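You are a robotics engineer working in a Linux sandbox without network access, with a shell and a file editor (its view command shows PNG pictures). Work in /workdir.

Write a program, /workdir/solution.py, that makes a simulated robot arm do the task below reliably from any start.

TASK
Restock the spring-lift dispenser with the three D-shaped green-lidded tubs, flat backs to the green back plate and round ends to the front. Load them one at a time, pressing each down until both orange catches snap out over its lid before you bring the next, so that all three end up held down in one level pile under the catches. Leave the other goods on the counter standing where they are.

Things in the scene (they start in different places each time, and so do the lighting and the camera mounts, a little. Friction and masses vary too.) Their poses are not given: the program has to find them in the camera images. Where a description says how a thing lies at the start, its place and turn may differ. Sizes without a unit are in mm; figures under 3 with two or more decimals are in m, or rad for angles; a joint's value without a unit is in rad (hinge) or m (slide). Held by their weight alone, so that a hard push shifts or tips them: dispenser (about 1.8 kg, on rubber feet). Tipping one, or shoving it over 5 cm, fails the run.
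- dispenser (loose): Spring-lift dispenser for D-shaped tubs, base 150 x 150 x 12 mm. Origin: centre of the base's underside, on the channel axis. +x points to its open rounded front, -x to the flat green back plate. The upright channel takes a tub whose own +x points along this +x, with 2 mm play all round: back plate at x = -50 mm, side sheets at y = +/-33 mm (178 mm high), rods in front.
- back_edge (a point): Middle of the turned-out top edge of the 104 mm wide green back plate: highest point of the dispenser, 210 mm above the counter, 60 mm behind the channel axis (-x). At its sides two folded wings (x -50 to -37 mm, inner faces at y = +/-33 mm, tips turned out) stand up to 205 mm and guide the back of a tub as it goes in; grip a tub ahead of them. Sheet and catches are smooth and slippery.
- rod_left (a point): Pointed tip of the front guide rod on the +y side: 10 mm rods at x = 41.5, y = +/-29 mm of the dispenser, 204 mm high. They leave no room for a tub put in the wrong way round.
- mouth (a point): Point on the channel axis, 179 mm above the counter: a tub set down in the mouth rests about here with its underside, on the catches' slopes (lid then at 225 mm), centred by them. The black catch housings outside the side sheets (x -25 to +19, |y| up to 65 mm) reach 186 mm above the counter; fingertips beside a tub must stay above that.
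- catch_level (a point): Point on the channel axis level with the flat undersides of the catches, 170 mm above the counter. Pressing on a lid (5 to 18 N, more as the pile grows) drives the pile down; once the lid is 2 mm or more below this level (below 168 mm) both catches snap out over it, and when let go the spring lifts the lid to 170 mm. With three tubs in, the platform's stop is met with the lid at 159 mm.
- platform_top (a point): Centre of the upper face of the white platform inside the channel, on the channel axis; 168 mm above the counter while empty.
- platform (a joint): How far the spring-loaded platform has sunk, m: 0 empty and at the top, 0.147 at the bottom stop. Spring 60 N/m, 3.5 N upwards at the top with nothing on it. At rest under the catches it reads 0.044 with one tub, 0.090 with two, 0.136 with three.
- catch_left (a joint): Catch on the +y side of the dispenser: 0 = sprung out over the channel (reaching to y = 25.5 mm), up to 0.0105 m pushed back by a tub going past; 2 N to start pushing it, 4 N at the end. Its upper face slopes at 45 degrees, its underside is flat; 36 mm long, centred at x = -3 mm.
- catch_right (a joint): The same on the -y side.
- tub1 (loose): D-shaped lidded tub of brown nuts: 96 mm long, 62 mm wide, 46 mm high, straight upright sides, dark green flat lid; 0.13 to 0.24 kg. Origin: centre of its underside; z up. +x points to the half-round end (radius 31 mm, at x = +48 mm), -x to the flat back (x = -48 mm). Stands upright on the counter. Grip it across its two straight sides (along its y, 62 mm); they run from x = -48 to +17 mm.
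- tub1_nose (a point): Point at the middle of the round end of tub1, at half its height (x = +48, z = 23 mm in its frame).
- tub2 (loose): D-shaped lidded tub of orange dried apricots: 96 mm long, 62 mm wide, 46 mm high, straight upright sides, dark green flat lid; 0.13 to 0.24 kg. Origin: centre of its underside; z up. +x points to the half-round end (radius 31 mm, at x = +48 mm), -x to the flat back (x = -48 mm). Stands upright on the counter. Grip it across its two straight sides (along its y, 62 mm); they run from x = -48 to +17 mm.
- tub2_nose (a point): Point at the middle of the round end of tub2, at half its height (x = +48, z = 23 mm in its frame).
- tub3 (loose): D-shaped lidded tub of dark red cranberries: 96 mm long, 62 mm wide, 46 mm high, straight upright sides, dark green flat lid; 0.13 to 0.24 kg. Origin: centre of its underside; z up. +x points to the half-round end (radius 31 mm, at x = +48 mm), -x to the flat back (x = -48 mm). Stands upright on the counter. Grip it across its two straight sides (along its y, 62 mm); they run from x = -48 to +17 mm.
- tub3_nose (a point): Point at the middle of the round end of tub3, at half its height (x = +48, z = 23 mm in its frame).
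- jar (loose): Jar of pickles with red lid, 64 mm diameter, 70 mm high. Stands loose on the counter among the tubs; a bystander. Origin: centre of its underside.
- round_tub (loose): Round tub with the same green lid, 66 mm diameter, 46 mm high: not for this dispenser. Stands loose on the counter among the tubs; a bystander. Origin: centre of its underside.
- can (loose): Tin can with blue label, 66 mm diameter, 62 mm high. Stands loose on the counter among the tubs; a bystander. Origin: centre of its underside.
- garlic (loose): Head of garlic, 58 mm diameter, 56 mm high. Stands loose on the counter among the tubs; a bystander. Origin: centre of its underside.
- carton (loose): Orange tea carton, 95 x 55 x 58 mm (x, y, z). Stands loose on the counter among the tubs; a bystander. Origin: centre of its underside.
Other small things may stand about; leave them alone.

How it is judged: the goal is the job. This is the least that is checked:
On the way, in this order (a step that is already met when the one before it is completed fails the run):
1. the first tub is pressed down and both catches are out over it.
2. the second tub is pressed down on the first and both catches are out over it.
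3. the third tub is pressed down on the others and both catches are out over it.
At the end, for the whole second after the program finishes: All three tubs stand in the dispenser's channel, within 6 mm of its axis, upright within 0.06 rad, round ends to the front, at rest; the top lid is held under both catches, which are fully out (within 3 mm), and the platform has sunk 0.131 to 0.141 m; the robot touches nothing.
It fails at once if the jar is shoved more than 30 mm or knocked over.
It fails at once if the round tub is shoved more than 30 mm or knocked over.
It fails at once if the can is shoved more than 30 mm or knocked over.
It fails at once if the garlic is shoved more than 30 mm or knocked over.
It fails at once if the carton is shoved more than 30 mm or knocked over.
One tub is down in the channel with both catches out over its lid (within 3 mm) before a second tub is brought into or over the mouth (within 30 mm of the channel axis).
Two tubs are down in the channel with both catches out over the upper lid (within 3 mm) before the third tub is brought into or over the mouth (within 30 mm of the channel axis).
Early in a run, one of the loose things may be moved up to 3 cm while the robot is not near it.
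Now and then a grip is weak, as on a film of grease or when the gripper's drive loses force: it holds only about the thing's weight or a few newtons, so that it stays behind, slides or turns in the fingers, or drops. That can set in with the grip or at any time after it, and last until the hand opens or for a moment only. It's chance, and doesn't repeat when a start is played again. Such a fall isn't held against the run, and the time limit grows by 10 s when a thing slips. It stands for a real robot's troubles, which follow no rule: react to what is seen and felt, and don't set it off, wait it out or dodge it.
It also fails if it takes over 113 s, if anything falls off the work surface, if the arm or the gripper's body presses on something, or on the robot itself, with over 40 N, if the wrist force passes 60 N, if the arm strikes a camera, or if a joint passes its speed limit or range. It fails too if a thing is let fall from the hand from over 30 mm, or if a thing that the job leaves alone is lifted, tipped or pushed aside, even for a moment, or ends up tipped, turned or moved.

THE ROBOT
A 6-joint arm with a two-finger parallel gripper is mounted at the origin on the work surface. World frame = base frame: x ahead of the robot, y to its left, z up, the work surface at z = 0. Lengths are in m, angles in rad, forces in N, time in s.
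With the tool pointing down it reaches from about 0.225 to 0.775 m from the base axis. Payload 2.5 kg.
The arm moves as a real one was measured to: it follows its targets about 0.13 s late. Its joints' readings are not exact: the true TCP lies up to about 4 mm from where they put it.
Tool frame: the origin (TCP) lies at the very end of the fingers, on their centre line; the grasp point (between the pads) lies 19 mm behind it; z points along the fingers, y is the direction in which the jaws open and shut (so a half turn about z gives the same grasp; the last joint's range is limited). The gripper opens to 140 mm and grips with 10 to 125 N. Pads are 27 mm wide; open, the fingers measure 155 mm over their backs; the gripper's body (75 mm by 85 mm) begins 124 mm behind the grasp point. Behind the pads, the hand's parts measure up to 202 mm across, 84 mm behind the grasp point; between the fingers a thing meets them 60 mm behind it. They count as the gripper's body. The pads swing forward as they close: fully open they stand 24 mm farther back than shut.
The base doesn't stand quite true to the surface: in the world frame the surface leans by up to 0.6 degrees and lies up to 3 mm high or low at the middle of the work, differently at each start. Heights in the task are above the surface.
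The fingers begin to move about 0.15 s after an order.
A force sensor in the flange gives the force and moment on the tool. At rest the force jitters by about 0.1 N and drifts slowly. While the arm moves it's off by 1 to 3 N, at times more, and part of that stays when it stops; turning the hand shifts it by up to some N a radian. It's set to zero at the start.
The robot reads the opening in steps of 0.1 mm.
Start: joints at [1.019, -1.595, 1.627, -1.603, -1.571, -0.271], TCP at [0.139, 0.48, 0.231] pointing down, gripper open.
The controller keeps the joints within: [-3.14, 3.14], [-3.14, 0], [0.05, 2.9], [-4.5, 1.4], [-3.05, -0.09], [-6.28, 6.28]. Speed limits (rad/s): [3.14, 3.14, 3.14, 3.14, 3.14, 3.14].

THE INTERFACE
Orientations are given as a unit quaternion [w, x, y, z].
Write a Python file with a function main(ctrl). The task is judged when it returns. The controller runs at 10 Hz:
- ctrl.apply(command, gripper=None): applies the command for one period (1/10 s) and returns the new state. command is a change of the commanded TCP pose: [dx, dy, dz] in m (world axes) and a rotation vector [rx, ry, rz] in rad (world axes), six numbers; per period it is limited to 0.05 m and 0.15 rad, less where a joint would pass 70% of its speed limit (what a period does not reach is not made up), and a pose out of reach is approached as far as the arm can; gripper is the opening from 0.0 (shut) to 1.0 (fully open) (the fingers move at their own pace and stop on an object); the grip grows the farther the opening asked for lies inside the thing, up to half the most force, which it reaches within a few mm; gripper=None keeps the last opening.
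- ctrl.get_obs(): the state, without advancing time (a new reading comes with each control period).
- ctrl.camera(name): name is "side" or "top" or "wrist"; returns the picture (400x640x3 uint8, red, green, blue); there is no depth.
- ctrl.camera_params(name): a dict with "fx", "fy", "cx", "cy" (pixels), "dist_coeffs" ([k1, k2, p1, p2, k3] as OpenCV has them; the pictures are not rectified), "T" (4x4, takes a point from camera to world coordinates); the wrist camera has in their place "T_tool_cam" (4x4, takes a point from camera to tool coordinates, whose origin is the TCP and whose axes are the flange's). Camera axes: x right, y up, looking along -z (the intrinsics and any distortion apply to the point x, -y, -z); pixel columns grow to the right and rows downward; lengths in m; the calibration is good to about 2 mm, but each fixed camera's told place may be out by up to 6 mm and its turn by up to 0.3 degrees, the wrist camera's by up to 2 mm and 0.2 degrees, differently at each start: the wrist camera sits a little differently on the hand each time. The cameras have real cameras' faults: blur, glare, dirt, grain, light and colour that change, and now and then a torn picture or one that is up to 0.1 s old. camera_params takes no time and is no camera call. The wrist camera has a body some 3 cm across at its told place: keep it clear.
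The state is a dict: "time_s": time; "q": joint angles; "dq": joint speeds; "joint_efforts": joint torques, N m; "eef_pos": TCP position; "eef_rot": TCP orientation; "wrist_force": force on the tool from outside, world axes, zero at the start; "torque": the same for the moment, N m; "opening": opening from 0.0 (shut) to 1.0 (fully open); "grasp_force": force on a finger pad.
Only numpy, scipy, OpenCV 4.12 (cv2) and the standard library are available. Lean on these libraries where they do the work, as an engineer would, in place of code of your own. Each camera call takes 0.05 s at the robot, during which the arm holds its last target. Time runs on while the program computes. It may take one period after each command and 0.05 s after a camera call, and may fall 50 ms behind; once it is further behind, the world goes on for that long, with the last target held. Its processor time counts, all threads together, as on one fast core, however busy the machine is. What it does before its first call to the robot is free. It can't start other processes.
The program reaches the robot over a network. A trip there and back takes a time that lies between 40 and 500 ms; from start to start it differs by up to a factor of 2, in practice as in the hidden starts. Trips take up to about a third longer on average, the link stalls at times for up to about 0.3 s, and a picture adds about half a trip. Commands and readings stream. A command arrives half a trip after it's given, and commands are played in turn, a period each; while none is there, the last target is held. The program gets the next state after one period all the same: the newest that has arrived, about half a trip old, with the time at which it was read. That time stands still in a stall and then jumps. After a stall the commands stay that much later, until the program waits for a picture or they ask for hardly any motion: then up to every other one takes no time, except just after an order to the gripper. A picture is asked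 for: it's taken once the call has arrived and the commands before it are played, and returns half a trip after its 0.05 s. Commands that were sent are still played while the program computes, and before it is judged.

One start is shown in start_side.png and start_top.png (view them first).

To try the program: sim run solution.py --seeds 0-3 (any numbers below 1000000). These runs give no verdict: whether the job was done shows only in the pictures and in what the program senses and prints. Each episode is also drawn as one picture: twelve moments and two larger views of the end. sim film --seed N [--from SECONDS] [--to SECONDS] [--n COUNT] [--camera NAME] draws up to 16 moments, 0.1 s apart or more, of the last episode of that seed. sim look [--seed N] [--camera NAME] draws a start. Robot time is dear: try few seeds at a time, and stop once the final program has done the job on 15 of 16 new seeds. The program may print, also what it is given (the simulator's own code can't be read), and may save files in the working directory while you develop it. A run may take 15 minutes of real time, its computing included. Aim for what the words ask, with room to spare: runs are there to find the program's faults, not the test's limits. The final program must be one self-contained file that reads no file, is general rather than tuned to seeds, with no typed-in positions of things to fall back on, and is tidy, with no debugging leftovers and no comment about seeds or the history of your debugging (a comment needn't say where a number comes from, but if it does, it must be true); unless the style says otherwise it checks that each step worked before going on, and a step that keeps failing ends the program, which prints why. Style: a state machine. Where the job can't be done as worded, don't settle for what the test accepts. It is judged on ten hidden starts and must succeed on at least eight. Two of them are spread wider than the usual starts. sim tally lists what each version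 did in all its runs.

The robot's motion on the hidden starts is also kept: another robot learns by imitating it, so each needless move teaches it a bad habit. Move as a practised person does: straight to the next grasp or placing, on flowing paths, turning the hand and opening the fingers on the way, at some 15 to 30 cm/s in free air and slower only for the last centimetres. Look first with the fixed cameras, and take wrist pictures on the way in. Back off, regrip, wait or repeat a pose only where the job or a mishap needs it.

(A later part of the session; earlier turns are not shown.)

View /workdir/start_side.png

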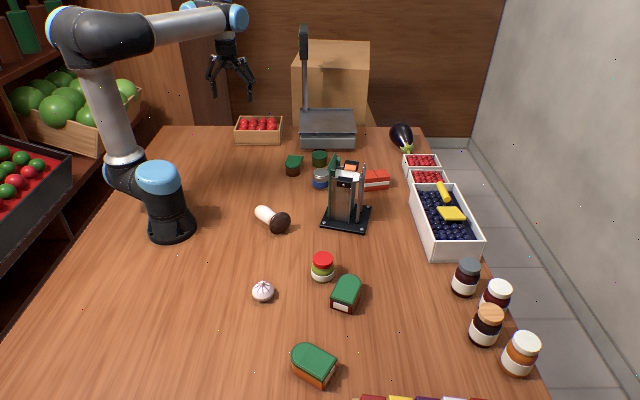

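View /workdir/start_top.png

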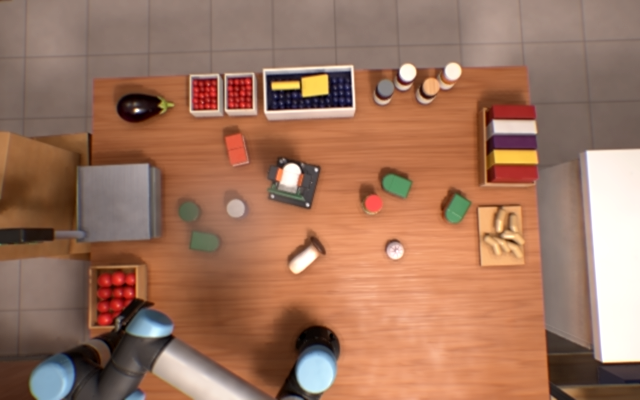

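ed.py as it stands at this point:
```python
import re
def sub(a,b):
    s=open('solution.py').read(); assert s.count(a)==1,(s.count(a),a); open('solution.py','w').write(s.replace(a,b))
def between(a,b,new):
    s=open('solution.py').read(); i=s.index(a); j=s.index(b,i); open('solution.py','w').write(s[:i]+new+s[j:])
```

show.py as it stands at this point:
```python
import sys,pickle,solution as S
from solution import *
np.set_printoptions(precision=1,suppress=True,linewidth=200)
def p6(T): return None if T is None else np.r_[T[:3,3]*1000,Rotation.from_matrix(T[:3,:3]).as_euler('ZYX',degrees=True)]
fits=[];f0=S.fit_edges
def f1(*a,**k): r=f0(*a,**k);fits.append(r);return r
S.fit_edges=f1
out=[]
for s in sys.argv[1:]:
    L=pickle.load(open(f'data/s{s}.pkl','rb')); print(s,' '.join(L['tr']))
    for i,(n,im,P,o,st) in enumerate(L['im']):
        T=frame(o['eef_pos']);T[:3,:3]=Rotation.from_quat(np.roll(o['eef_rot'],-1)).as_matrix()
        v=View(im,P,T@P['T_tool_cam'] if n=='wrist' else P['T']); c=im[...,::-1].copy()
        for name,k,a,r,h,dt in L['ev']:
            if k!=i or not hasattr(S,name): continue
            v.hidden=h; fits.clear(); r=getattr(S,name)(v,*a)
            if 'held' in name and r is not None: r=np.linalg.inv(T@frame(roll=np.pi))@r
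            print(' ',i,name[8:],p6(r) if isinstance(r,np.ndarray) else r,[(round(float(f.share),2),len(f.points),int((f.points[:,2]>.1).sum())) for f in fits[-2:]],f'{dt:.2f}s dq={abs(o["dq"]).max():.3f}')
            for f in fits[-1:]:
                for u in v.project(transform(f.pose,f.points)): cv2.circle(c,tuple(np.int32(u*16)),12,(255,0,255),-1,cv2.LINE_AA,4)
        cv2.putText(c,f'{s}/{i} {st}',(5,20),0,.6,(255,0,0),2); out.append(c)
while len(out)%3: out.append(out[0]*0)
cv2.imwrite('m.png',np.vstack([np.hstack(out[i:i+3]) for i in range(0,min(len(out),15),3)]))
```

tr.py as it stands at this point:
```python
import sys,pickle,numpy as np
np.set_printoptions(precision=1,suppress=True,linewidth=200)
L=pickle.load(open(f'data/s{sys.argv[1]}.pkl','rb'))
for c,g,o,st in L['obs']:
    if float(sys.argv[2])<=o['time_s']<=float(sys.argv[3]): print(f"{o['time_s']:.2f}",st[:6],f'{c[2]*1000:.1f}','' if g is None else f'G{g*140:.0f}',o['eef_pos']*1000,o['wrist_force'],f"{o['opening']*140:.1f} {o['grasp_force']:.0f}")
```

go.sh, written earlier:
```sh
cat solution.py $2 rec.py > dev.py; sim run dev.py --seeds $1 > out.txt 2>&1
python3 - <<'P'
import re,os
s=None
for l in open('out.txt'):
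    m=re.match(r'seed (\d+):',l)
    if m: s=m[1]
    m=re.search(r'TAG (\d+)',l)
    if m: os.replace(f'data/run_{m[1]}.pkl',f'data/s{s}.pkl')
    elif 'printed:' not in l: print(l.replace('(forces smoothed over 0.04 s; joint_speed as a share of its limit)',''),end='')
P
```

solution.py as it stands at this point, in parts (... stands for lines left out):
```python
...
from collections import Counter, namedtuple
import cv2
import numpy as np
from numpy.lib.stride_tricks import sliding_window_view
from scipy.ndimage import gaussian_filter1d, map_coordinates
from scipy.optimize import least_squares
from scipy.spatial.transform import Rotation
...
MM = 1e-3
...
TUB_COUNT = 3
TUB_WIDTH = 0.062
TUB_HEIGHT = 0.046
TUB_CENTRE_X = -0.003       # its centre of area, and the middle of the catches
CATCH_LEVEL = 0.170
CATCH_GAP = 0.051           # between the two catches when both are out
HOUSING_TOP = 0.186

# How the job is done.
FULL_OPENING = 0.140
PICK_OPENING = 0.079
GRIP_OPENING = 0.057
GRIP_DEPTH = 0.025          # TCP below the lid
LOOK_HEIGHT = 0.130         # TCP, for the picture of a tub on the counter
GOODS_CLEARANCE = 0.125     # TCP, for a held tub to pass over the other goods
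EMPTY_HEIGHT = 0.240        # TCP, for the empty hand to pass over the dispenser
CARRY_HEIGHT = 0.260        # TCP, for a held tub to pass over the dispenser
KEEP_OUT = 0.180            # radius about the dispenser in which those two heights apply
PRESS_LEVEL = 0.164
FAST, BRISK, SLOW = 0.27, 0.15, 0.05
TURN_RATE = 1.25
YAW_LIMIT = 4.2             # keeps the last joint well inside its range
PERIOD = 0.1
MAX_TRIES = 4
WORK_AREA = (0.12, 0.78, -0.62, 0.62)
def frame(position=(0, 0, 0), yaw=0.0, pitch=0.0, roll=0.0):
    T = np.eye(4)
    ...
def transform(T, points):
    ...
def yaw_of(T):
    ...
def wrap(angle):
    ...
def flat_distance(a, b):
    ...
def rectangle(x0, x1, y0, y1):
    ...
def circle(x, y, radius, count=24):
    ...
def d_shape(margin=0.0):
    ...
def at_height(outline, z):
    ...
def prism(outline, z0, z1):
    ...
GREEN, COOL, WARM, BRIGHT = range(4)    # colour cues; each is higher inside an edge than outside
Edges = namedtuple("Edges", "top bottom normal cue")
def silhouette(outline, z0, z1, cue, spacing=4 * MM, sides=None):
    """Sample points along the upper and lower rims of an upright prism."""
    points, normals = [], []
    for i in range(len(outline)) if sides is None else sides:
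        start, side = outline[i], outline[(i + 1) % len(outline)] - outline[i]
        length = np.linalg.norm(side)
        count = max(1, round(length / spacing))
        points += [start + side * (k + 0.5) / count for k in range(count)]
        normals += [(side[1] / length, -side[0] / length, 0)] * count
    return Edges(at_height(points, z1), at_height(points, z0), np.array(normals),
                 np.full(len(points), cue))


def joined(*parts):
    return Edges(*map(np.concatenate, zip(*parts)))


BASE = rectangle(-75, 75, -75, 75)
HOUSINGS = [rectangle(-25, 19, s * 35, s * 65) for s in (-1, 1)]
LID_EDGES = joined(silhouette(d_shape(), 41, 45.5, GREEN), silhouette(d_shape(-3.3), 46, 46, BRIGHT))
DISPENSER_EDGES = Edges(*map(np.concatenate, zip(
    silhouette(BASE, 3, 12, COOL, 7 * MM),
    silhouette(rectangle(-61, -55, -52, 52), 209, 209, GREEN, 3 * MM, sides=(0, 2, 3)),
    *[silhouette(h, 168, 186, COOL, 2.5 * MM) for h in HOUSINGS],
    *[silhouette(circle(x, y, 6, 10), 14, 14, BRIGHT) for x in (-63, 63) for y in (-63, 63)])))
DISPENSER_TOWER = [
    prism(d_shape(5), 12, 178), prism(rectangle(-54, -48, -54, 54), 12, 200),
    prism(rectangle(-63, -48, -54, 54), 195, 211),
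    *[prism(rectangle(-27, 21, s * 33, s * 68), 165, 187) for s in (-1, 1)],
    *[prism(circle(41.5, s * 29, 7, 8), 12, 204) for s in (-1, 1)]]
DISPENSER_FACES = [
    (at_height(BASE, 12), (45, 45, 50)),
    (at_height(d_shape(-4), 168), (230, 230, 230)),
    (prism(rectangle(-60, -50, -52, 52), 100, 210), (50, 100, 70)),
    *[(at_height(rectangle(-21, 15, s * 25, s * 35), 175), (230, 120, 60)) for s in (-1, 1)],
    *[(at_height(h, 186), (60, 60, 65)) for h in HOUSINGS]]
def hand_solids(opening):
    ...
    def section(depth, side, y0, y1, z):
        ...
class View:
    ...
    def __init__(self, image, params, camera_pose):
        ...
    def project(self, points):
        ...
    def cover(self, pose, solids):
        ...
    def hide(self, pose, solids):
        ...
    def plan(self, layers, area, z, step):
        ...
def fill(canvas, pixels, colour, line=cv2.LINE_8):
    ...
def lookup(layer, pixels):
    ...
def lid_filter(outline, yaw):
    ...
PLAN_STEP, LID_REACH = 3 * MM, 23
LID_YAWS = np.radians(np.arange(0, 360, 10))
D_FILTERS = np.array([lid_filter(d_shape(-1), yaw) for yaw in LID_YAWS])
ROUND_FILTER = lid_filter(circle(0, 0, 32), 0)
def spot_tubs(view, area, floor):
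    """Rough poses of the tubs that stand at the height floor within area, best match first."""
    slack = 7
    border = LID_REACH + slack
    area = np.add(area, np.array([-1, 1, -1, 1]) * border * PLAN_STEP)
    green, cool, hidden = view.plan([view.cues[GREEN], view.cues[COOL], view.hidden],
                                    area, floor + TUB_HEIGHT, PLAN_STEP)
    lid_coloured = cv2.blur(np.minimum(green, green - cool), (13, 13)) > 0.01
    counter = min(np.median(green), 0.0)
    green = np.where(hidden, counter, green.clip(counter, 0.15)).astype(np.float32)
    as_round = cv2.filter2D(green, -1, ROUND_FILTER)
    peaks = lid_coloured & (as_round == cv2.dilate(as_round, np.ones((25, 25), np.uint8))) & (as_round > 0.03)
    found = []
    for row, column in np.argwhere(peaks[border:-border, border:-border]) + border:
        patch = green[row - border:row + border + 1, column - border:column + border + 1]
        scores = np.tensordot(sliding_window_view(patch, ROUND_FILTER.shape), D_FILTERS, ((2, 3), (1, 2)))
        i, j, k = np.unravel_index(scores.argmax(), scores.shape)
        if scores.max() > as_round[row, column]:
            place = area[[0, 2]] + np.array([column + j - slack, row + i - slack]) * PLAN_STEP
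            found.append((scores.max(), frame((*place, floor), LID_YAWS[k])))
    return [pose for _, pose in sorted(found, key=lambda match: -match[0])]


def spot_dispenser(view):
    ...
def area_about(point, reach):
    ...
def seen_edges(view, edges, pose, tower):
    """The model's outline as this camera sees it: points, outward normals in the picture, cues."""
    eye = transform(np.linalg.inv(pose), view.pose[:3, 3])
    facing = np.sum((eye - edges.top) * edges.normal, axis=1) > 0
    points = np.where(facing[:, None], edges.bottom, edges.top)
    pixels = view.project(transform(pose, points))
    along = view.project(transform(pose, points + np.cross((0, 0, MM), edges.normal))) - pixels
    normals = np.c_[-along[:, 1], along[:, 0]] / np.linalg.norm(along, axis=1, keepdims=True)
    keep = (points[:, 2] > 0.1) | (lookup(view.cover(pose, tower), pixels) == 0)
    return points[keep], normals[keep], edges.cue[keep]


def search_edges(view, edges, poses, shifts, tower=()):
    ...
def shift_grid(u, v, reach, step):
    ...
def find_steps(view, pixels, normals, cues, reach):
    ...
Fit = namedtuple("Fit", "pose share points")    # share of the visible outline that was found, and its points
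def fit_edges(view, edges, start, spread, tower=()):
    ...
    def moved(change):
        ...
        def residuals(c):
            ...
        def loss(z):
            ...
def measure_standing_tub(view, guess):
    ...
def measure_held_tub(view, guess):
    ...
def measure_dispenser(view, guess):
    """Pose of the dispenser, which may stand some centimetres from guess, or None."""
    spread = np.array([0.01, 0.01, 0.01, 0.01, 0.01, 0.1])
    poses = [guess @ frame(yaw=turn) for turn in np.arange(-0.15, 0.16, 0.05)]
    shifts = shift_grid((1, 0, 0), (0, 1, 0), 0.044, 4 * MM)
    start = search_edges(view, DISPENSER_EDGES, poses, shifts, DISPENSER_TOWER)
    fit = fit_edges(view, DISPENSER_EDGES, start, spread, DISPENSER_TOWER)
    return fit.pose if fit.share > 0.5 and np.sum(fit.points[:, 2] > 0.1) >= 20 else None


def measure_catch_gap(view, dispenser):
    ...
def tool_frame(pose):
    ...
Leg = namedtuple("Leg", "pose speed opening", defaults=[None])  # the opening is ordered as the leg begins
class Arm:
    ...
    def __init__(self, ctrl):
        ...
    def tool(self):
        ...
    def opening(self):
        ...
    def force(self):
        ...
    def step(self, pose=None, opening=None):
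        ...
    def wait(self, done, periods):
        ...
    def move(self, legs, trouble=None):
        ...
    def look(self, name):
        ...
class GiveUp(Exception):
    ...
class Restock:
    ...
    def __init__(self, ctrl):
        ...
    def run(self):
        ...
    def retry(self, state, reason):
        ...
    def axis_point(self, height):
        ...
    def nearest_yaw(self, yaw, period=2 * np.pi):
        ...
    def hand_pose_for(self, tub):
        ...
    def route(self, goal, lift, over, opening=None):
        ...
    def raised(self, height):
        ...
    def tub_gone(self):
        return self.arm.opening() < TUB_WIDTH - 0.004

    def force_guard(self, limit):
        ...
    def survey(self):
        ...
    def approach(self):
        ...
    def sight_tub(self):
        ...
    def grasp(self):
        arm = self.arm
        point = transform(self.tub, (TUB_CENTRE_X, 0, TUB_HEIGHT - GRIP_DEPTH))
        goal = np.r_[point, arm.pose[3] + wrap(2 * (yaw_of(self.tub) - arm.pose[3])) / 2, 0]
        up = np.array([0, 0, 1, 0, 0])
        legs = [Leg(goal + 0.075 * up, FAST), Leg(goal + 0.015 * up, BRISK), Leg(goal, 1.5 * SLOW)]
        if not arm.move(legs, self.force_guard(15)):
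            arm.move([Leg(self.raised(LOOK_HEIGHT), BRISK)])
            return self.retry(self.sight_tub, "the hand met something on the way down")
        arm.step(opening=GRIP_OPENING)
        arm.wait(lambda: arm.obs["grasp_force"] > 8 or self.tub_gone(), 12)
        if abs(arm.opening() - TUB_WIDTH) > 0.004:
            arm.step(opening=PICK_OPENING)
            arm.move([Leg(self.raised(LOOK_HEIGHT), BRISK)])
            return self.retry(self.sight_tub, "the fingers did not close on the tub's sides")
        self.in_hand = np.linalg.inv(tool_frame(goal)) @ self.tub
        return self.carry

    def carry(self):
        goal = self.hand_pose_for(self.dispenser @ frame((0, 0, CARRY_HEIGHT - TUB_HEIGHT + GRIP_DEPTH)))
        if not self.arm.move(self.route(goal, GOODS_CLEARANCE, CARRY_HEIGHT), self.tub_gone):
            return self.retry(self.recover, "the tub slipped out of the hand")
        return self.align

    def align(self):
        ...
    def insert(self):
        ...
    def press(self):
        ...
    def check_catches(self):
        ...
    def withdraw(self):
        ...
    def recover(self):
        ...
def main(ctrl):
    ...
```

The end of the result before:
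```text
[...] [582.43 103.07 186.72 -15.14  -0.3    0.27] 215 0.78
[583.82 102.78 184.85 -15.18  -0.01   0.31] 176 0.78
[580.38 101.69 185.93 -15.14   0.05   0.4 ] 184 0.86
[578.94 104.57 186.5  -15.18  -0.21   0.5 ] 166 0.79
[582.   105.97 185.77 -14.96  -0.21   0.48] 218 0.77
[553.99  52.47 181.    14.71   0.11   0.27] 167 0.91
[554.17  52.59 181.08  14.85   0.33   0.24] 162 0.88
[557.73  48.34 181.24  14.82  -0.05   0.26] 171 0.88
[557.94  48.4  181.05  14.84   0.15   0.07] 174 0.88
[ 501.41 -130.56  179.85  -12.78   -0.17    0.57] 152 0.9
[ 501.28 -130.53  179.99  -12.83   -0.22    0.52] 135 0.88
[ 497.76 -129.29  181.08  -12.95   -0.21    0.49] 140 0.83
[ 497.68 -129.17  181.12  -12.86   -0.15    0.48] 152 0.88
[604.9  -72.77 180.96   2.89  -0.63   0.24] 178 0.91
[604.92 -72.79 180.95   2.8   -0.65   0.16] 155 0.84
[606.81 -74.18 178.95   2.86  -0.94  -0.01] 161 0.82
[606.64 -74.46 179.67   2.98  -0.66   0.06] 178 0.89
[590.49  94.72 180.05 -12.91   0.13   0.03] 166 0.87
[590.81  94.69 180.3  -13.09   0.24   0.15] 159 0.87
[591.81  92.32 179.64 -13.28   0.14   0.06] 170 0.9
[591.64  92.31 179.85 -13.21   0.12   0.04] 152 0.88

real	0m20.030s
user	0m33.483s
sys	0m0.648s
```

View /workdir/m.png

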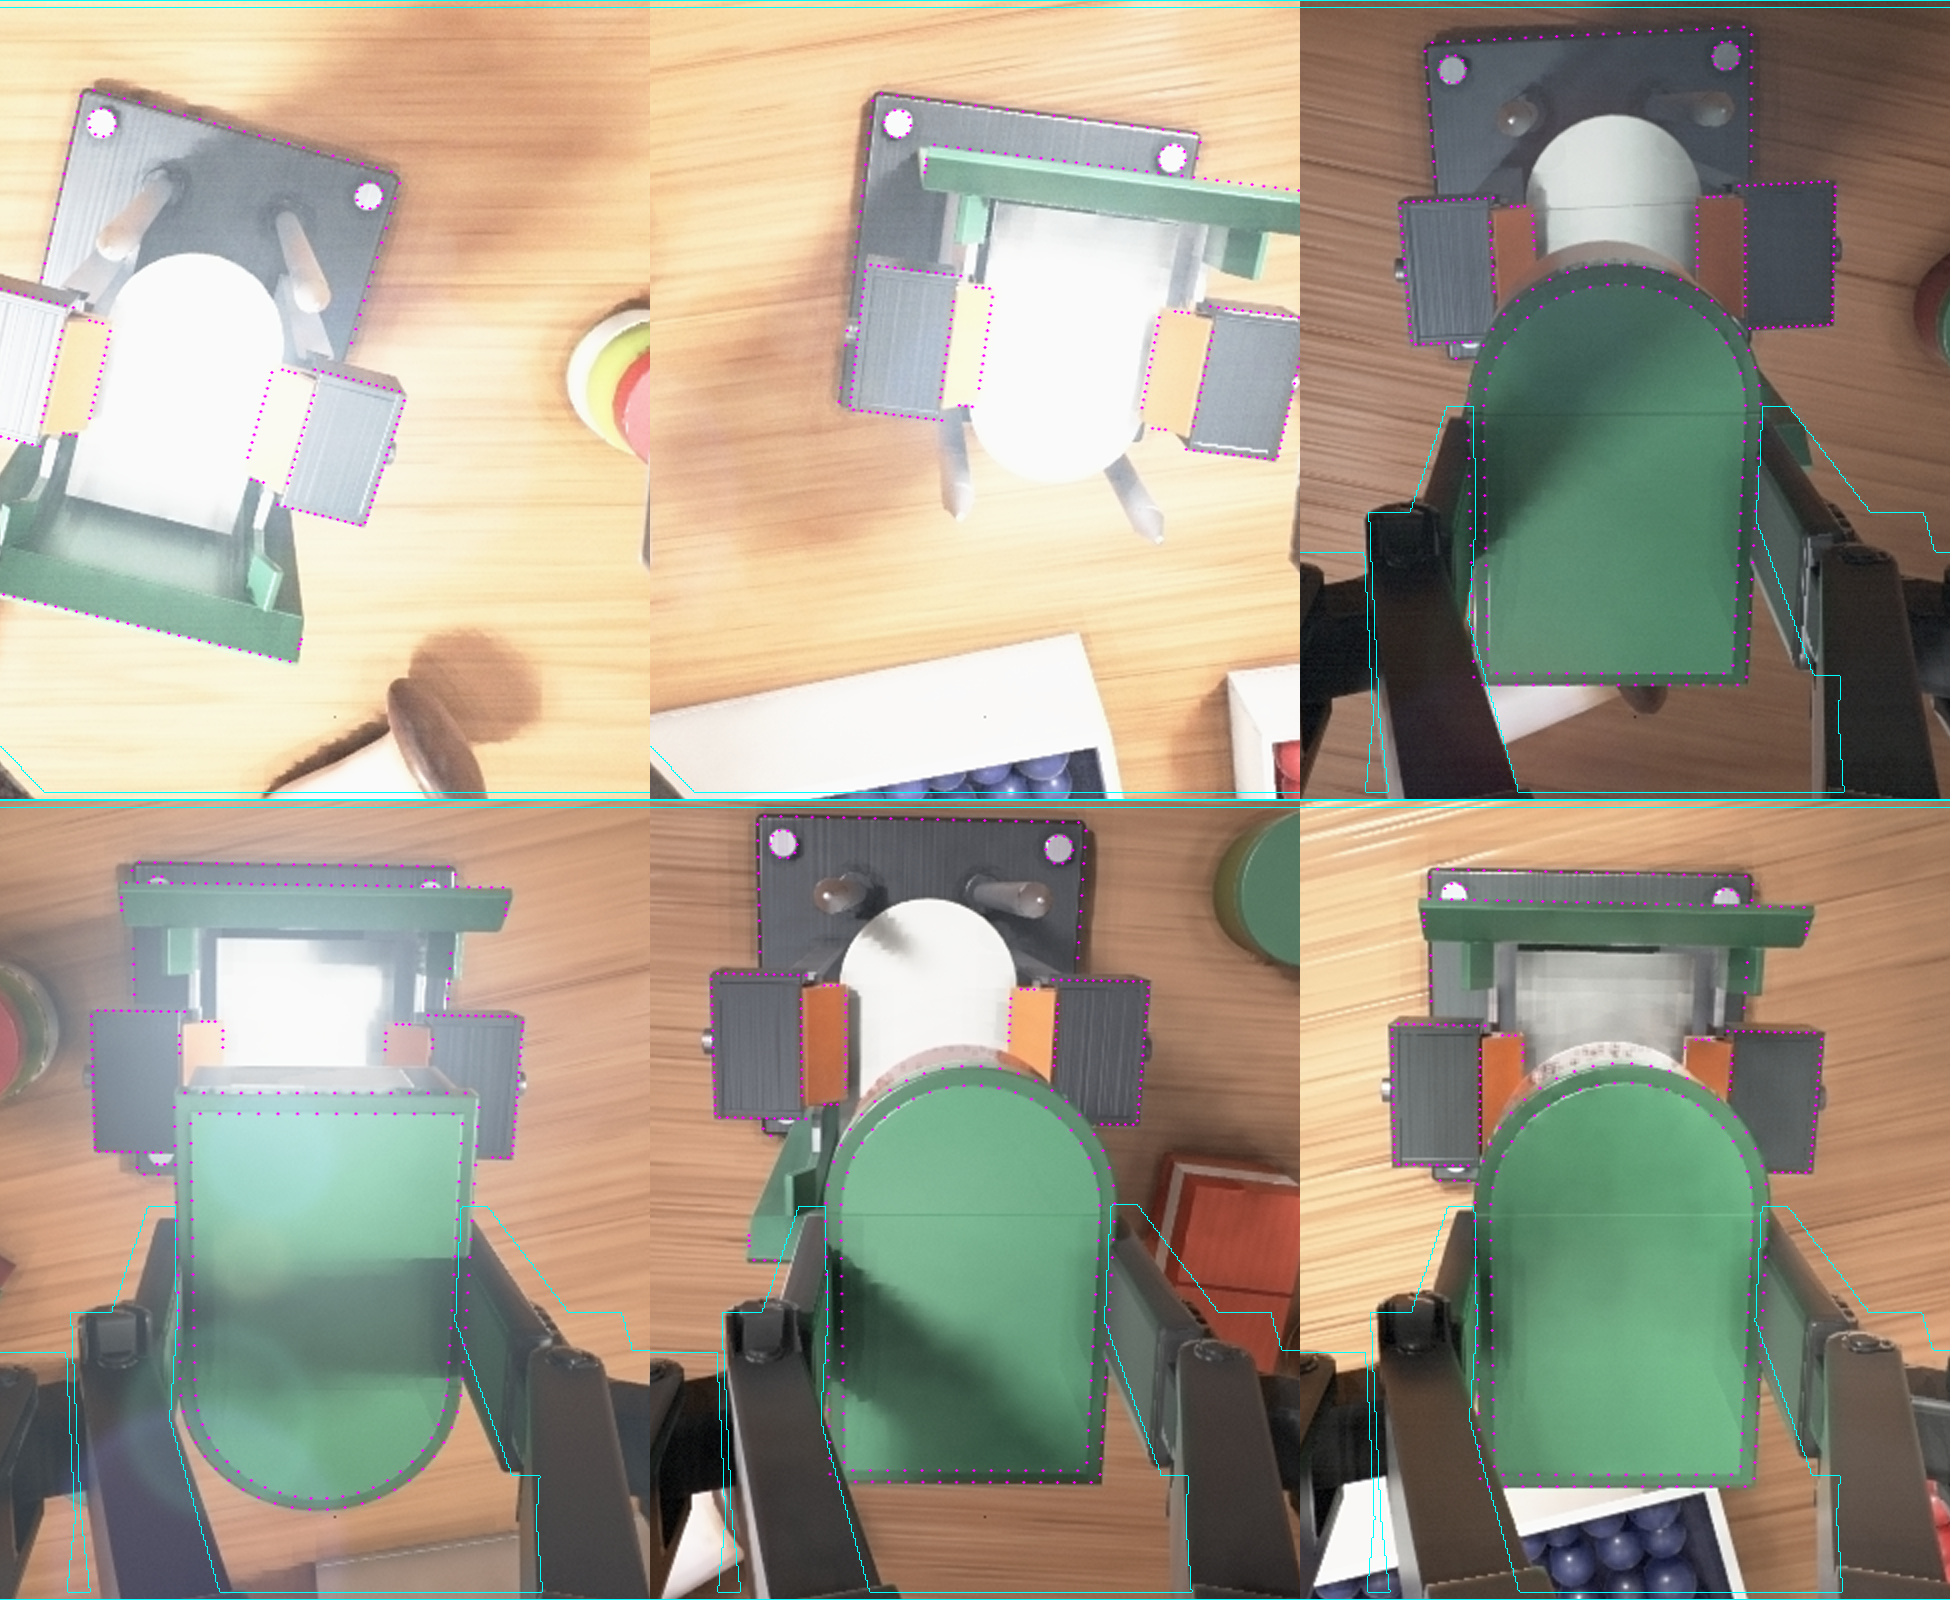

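```bash
cd /workdir; python3 - <<'E'
from ed import *
between('DISPENSER_EDGES =','DISPENSER_TOWER','''DISPENSER_EDGES = joined(
    silhouette(rectangle(-74.5, 74.5, -74.5, 74.5), 2, 12, COOL, 7 * MM),
    silhouette(rectangle(-62, -55, -52, 52), 209.3, 209.3, GREEN, 3 * MM, sides=(0, 2, 3)),
    *[silhouette(circle(x, y, 6.4, 10), 15, 15, BRIGHT) for x in (-62.3, 62.3) for y in (-62.3, 62.3)],
    *[part for s in (-1, 1) for part in (
        silhouette(rectangle(-24.7, 18.7, s * 37, s * 65), np.nan, 186, COOL, 2.5 * MM, sides=(1, 3, 1 + s)),
        silhouette(rectangle(-19, 13, s * 25.8, s * 35), 170.5, 170.5, WARM, 2.5 * MM, sides=(1 - s,)),
        silhouette(rectangle(-21.3, 15.3, s * 27, s * 34), 177, 177, WARM, 1.5 * MM, sides=(1, 3)))])
''')
sub('''rims of an upright prism."""''','''rims of an upright prism.

    With z0 = nan, a side that faces the camera is left out.
    """''')
sub('''    pixels = view.project(transform(pose, points))
    along = view.project(transform(pose, points + np.cross((0, 0, MM), edges.normal))) - pixels
''','''    points, outward, cues = (a[~np.isnan(points[:, 2])] for a in (points, edges.normal, edges.cue))
    pixels = view.project(transform(pose, points))
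    along = view.project(transform(pose, points + np.cross((0, 0, MM), outward))) - pixels
''')
sub('normals[keep], edges.cue[keep]','normals[keep], cues[keep]')
sub('''    return [pose for _, pose in sorted(found, key=lambda match: -match[0])]
''','''    poses = []
    for _, pose in sorted(found, key=lambda match: -match[0]):
        if all(flat_distance(pose[:3, 3], other[:3, 3]) > 0.05 for other in poses):
            poses.append(pose)
    return poses
''')
sub('GRIP_OPENING = 0.057','GRIP_OPENING = 0.052')
sub('self.arm.opening() < TUB_WIDTH - 0.004','self.arm.opening() < GRIP_OPENING + 0.003')
sub('abs(arm.opening() - TUB_WIDTH) > 0.004','abs(arm.opening() - TUB_WIDTH) > 0.005')
sub('''GRIP_DEPTH)))
        if not self.arm.move(''','''GRIP_DEPTH)))
        goal[:2] -= LOOK_BACK * np.array([np.cos(goal[3]), np.sin(goal[3])])
        if not self.arm.move(''')
sub('KEEP_OUT = ','LOOK_BACK = 0.033           # the held tub stops this far short of the mouth, so that the camera sees past it\nKEEP_OUT = ')
E
time bash go.sh 0-3; python3 show.py 0 1 2 3; python3 tr.py 0 9.5 16
```

View /workdir/m.png

```text
seed 0: ran (9.08 s, 0.07 s of it while the program computed)
  peaks : {'wrist_N': 8.8, 'joint_speed': 0.26}
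    6.4 s: the tub slipped out of the hand; trying again
    Stopped: lost
seed 1: ran (43.84 s, 0.53 s of it while the program computed)
  peaks : {'wrist_N': 18.25, 'joint_speed': 0.5}
    12.3 s: tub 1 is under both catches
    24.7 s: tub 2 is under both catches
    35.6 s: the tub jammed in the mouth; trying again
    41.2 s: tub 3 is under both catches
seed 2: ran (48.28 s, 0.72 s of it while the program computed)
  peaks : {'wrist_N': 30.89, 'joint_speed': 0.57}
    10.1 s: the tub jammed in the mouth; trying again
    13.1 s: the tub jammed in the mouth; trying again
    18.8 s: tub 1 is under both catches
    33.0 s: tub 2 is under both catches
    45.6 s: tub 3 is under both catches
seed 3: ran (41.53 s, 0.44 s of it while the program computed)
  peaks : {'wrist_N': 13.34, 'joint_speed': 0.52}
    13.3 s: tub 1 is under both catches
    26.0 s: tub 2 is under both catches
    38.8 s: tub 3 is under both catches
seed 0 drawn, picture: /workdir/pics/film_12_0.png
seed 1 drawn, picture: /workdir/pics/film_12_1.png
seed 2 drawn, picture: /workdir/pics/film_12_2.png
seed 3 drawn, picture: /workdir/pics/film_12_3.png
4 run
0 survey@0.0 approach@0.0 sight_tub@2.8 grasp@3.0 carry@5.5 recover@6.4
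  1 standing_tub [624.5 304.5   6.9 108.    0.   -0. ] [(0.81, 113, 0)] 0.03s dq=0.003
1 survey@0.0 approach@0.0 sight_tub@1.9 grasp@2.1 carry@4.0 align@6.5 insert@6.7 press@9.3 check_catches@11.8 approach@12.0 sight_tub@13.9 grasp@14.1 carry@16.4 align@19.1 insert@19.3 press@21.8 check_catches@24.3 approach@24.5 sight_tub@27.1 grasp@27.3 carry@29.3 align@32.0 insert@32.2 align@35.6 insert@35.8 press@38.2 check_catches@40.7 withdraw@40.9
  1 standing_tub [399.3 407.6  -0.4 112.2   0.   -0. ] [(1.0, 140, 0)] 0.02s dq=0.003
  2 held_tub [  2.6   2.3 -20.6  -0.    0.1   0. ] [(0.9, 106, 0)] 0.03s dq=0.002
  2 dispenser [553.5  53.1   0.6  14.8   0.1   0.2] [(0.94, 133, 73)] 0.16s dq=0.002
  3 catch_gap 0.0505 [] 0.00s dq=0.002
  4 standing_tub [ 555.1 -153.4   -2.3  141.8    0.    -0. ] [(0.99, 138, 0)] 0.02s dq=0.004
  5 held_tub [ -2.1   2.1 -18.9 179.8  -0.7  -0.1] [(0.91, 112, 0)] 0.02s dq=0.005
  5 dispenser [557.7  49.5   0.9  14.6  -0.1   0.3] [(0.77, 109, 73)] 0.15s dq=0.005
  6 catch_gap 0.05025 [] 0.00s dq=0.003
  7 standing_tub [ 448.  -359.1   -0.2 -114.8   -0.     0. ] [(1.0, 140, 0)] 0.02s dq=0.004
  8 held_tub [  3.8   2.4 -19.8  -0.1  -0.1   0. ] [(0.89, 108, 0)] 0.02s dq=0.005
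  8 dispenser [553.4  53.1  -0.2  15.    0.    0.1] [(0.84, 111, 51)] 0.15s dq=0.005
  9 held_tub [  3.8   2.4 -19.7  -0.1  -0.1   0.1] [(0.91, 109, 0)] 0.02s dq=0.004
  9 dispenser [553.8  53.   -0.2  14.9   0.1   0.1] [(0.84, 111, 51)] 0.17s dq=0.004
  10 catch_gap 0.0505 [] 0.00s dq=0.004
2 survey@0.0 approach@0.0 sight_tub@2.1 grasp@2.3 carry@4.3 align@7.1 insert@7.3 align@10.1 insert@10.3 align@13.1 insert@13.3 press@15.8 check_catches@18.3 approach@18.5 sight_tub@20.5 grasp@20.7 carry@22.9 align@27.2 insert@27.4 press@30.0 check_catches@32.5 approach@32.7 sight_tub@35.3 grasp@35.5 carry@37.5 align@40.0 insert@40.2 press@42.6 check_catches@45.1 withdraw@45.3
  1 standing_tub [355.8 287.7  -0.2 -22.    0.    0. ] [(1.0, 140, 0)] 0.04s dq=0.002
  2 held_tub [  -2.7    0.2  -20.  -180.     0.6    0. ] [(0.85, 112, 0)] 0.02s dq=0.002
  2 dispenser [ 501.3 -128.9    0.7  -12.8   -1.     0.5] [(0.68, 84, 71)] 0.21s dq=0.002
  3 held_tub [  8.1   0.3 -15.8 179.9  12.2  -0. ] [(0.72, 87, 0), (0.72, 87, 0)] 0.19s dq=0.003
  3 dispenser [ 501.8 -128.6    0.8  -12.9   -1.1    0.7] [(0.67, 75, 63)] 0.15s dq=0.003
  4 held_tub [ 16.1   0.3 -10.9 179.8  22.8  -0. ] [(0.78, 88, 0)] 0.03s dq=0.005
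  4 dispenser [ 501.6 -128.6    0.8  -12.8   -1.1    0.6] [(0.65, 67, 56)] 0.15s dq=0.005
  5 catch_gap 0.051000000000000004 [] 0.00s dq=0.005
  6 standing_tub [ 582.1 -345.9   -3.2 -136.    -0.     0. ] [(0.98, 137, 0)] 0.02s dq=0.003
  7 held_tub [  3.1   0.6 -20.6  -0.3   1.   -0. ] [(0.8, 103, 0)] 0.01s dq=0.003
  7 dispenser [ 498.2 -127.7   -0.1  -13.     0.     0.6] [(0.8, 108, 49)] 0.10s dq=0.003
  8 catch_gap 0.051000000000000004 [] 0.00s dq=0.005
  9 standing_tub [ 681.4  215.3    0.4 -128.4   -0.     0. ] [(1.0, 140, 0)] 0.03s dq=0.002
  10 held_tub [ -3.1   0.3 -20.7 179.9   0.7  -0. ] [(0.76, 100, 0)] 0.02s dq=0.005
  10 dispenser [ 503.  -129.3   -0.6  -13.    -0.4    0.6] [(0.88, 122, 89)] 0.13s dq=0.005
  11 catch_gap 0.051500000000000004 [] 0.00s dq=0.004
3 survey@0.0 approach@0.0 sight_tub@2.1 grasp@2.3 carry@4.5 align@7.2 insert@7.4 press@10.2 check_catches@12.7 approach@12.9 sight_tub@15.4 grasp@15.6 carry@17.9 align@20.1 insert@20.3 press@23.0 check_catches@25.5 approach@25.7 sight_tub@28.1 grasp@28.4 carry@30.5 align@32.8 insert@33.0 press@35.7 check_catches@38.2 withdraw@38.4
  1 standing_tub [430.1 337.8  -1.1  99.6  -0.    0. ] [(0.98, 137, 0)] 0.04s dq=0.002
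  2 held_tub [  2.3   0.9 -22.3  -0.1   0.4  -0. ] [(0.82, 102, 0)] 0.02s dq=0.003
  2 dispenser [606.9 -72.2   0.7   2.9  -0.6   0.2] [(0.88, 133, 73)] 0.16s dq=0.003
  3 catch_gap 0.05 [] 0.00s dq=0.003
  4 standing_tub [ 554.8 -334.1   -1.7   90.9    0.     0.1] [(0.94, 131, 0)] 0.02s dq=0.004
  5 held_tub [  3.4   1.1 -21.    0.   -0.5   0.1] [(0.79, 97, 0)] 0.02s dq=0.002
  5 dispenser [606.8 -71.8  -0.2   2.9  -0.5   0.3] [(0.75, 101, 41)] 0.17s dq=0.002
  6 catch_gap 0.05025 [] 0.00s dq=0.003
  7 standing_tub [ 422.3 -332.7   -2.8   76.6    0.1    0. ] [(0.94, 131, 0)] 0.02s dq=0.005
  8 held_tub [  2.9   1.  -21.9  -0.1   0.    0. ] [(0.83, 102, 0)] 0.04s dq=0.004
  8 dispenser [606.9 -71.9  -0.2   2.9  -0.5   0.3] [(0.76, 102, 41)] 0.17s dq=0.004
  9 catch_gap 0.05025 [] 0.00s dq=0.004

real	1m40.303s
user	0m0.082s
sys	0m0.031s
```

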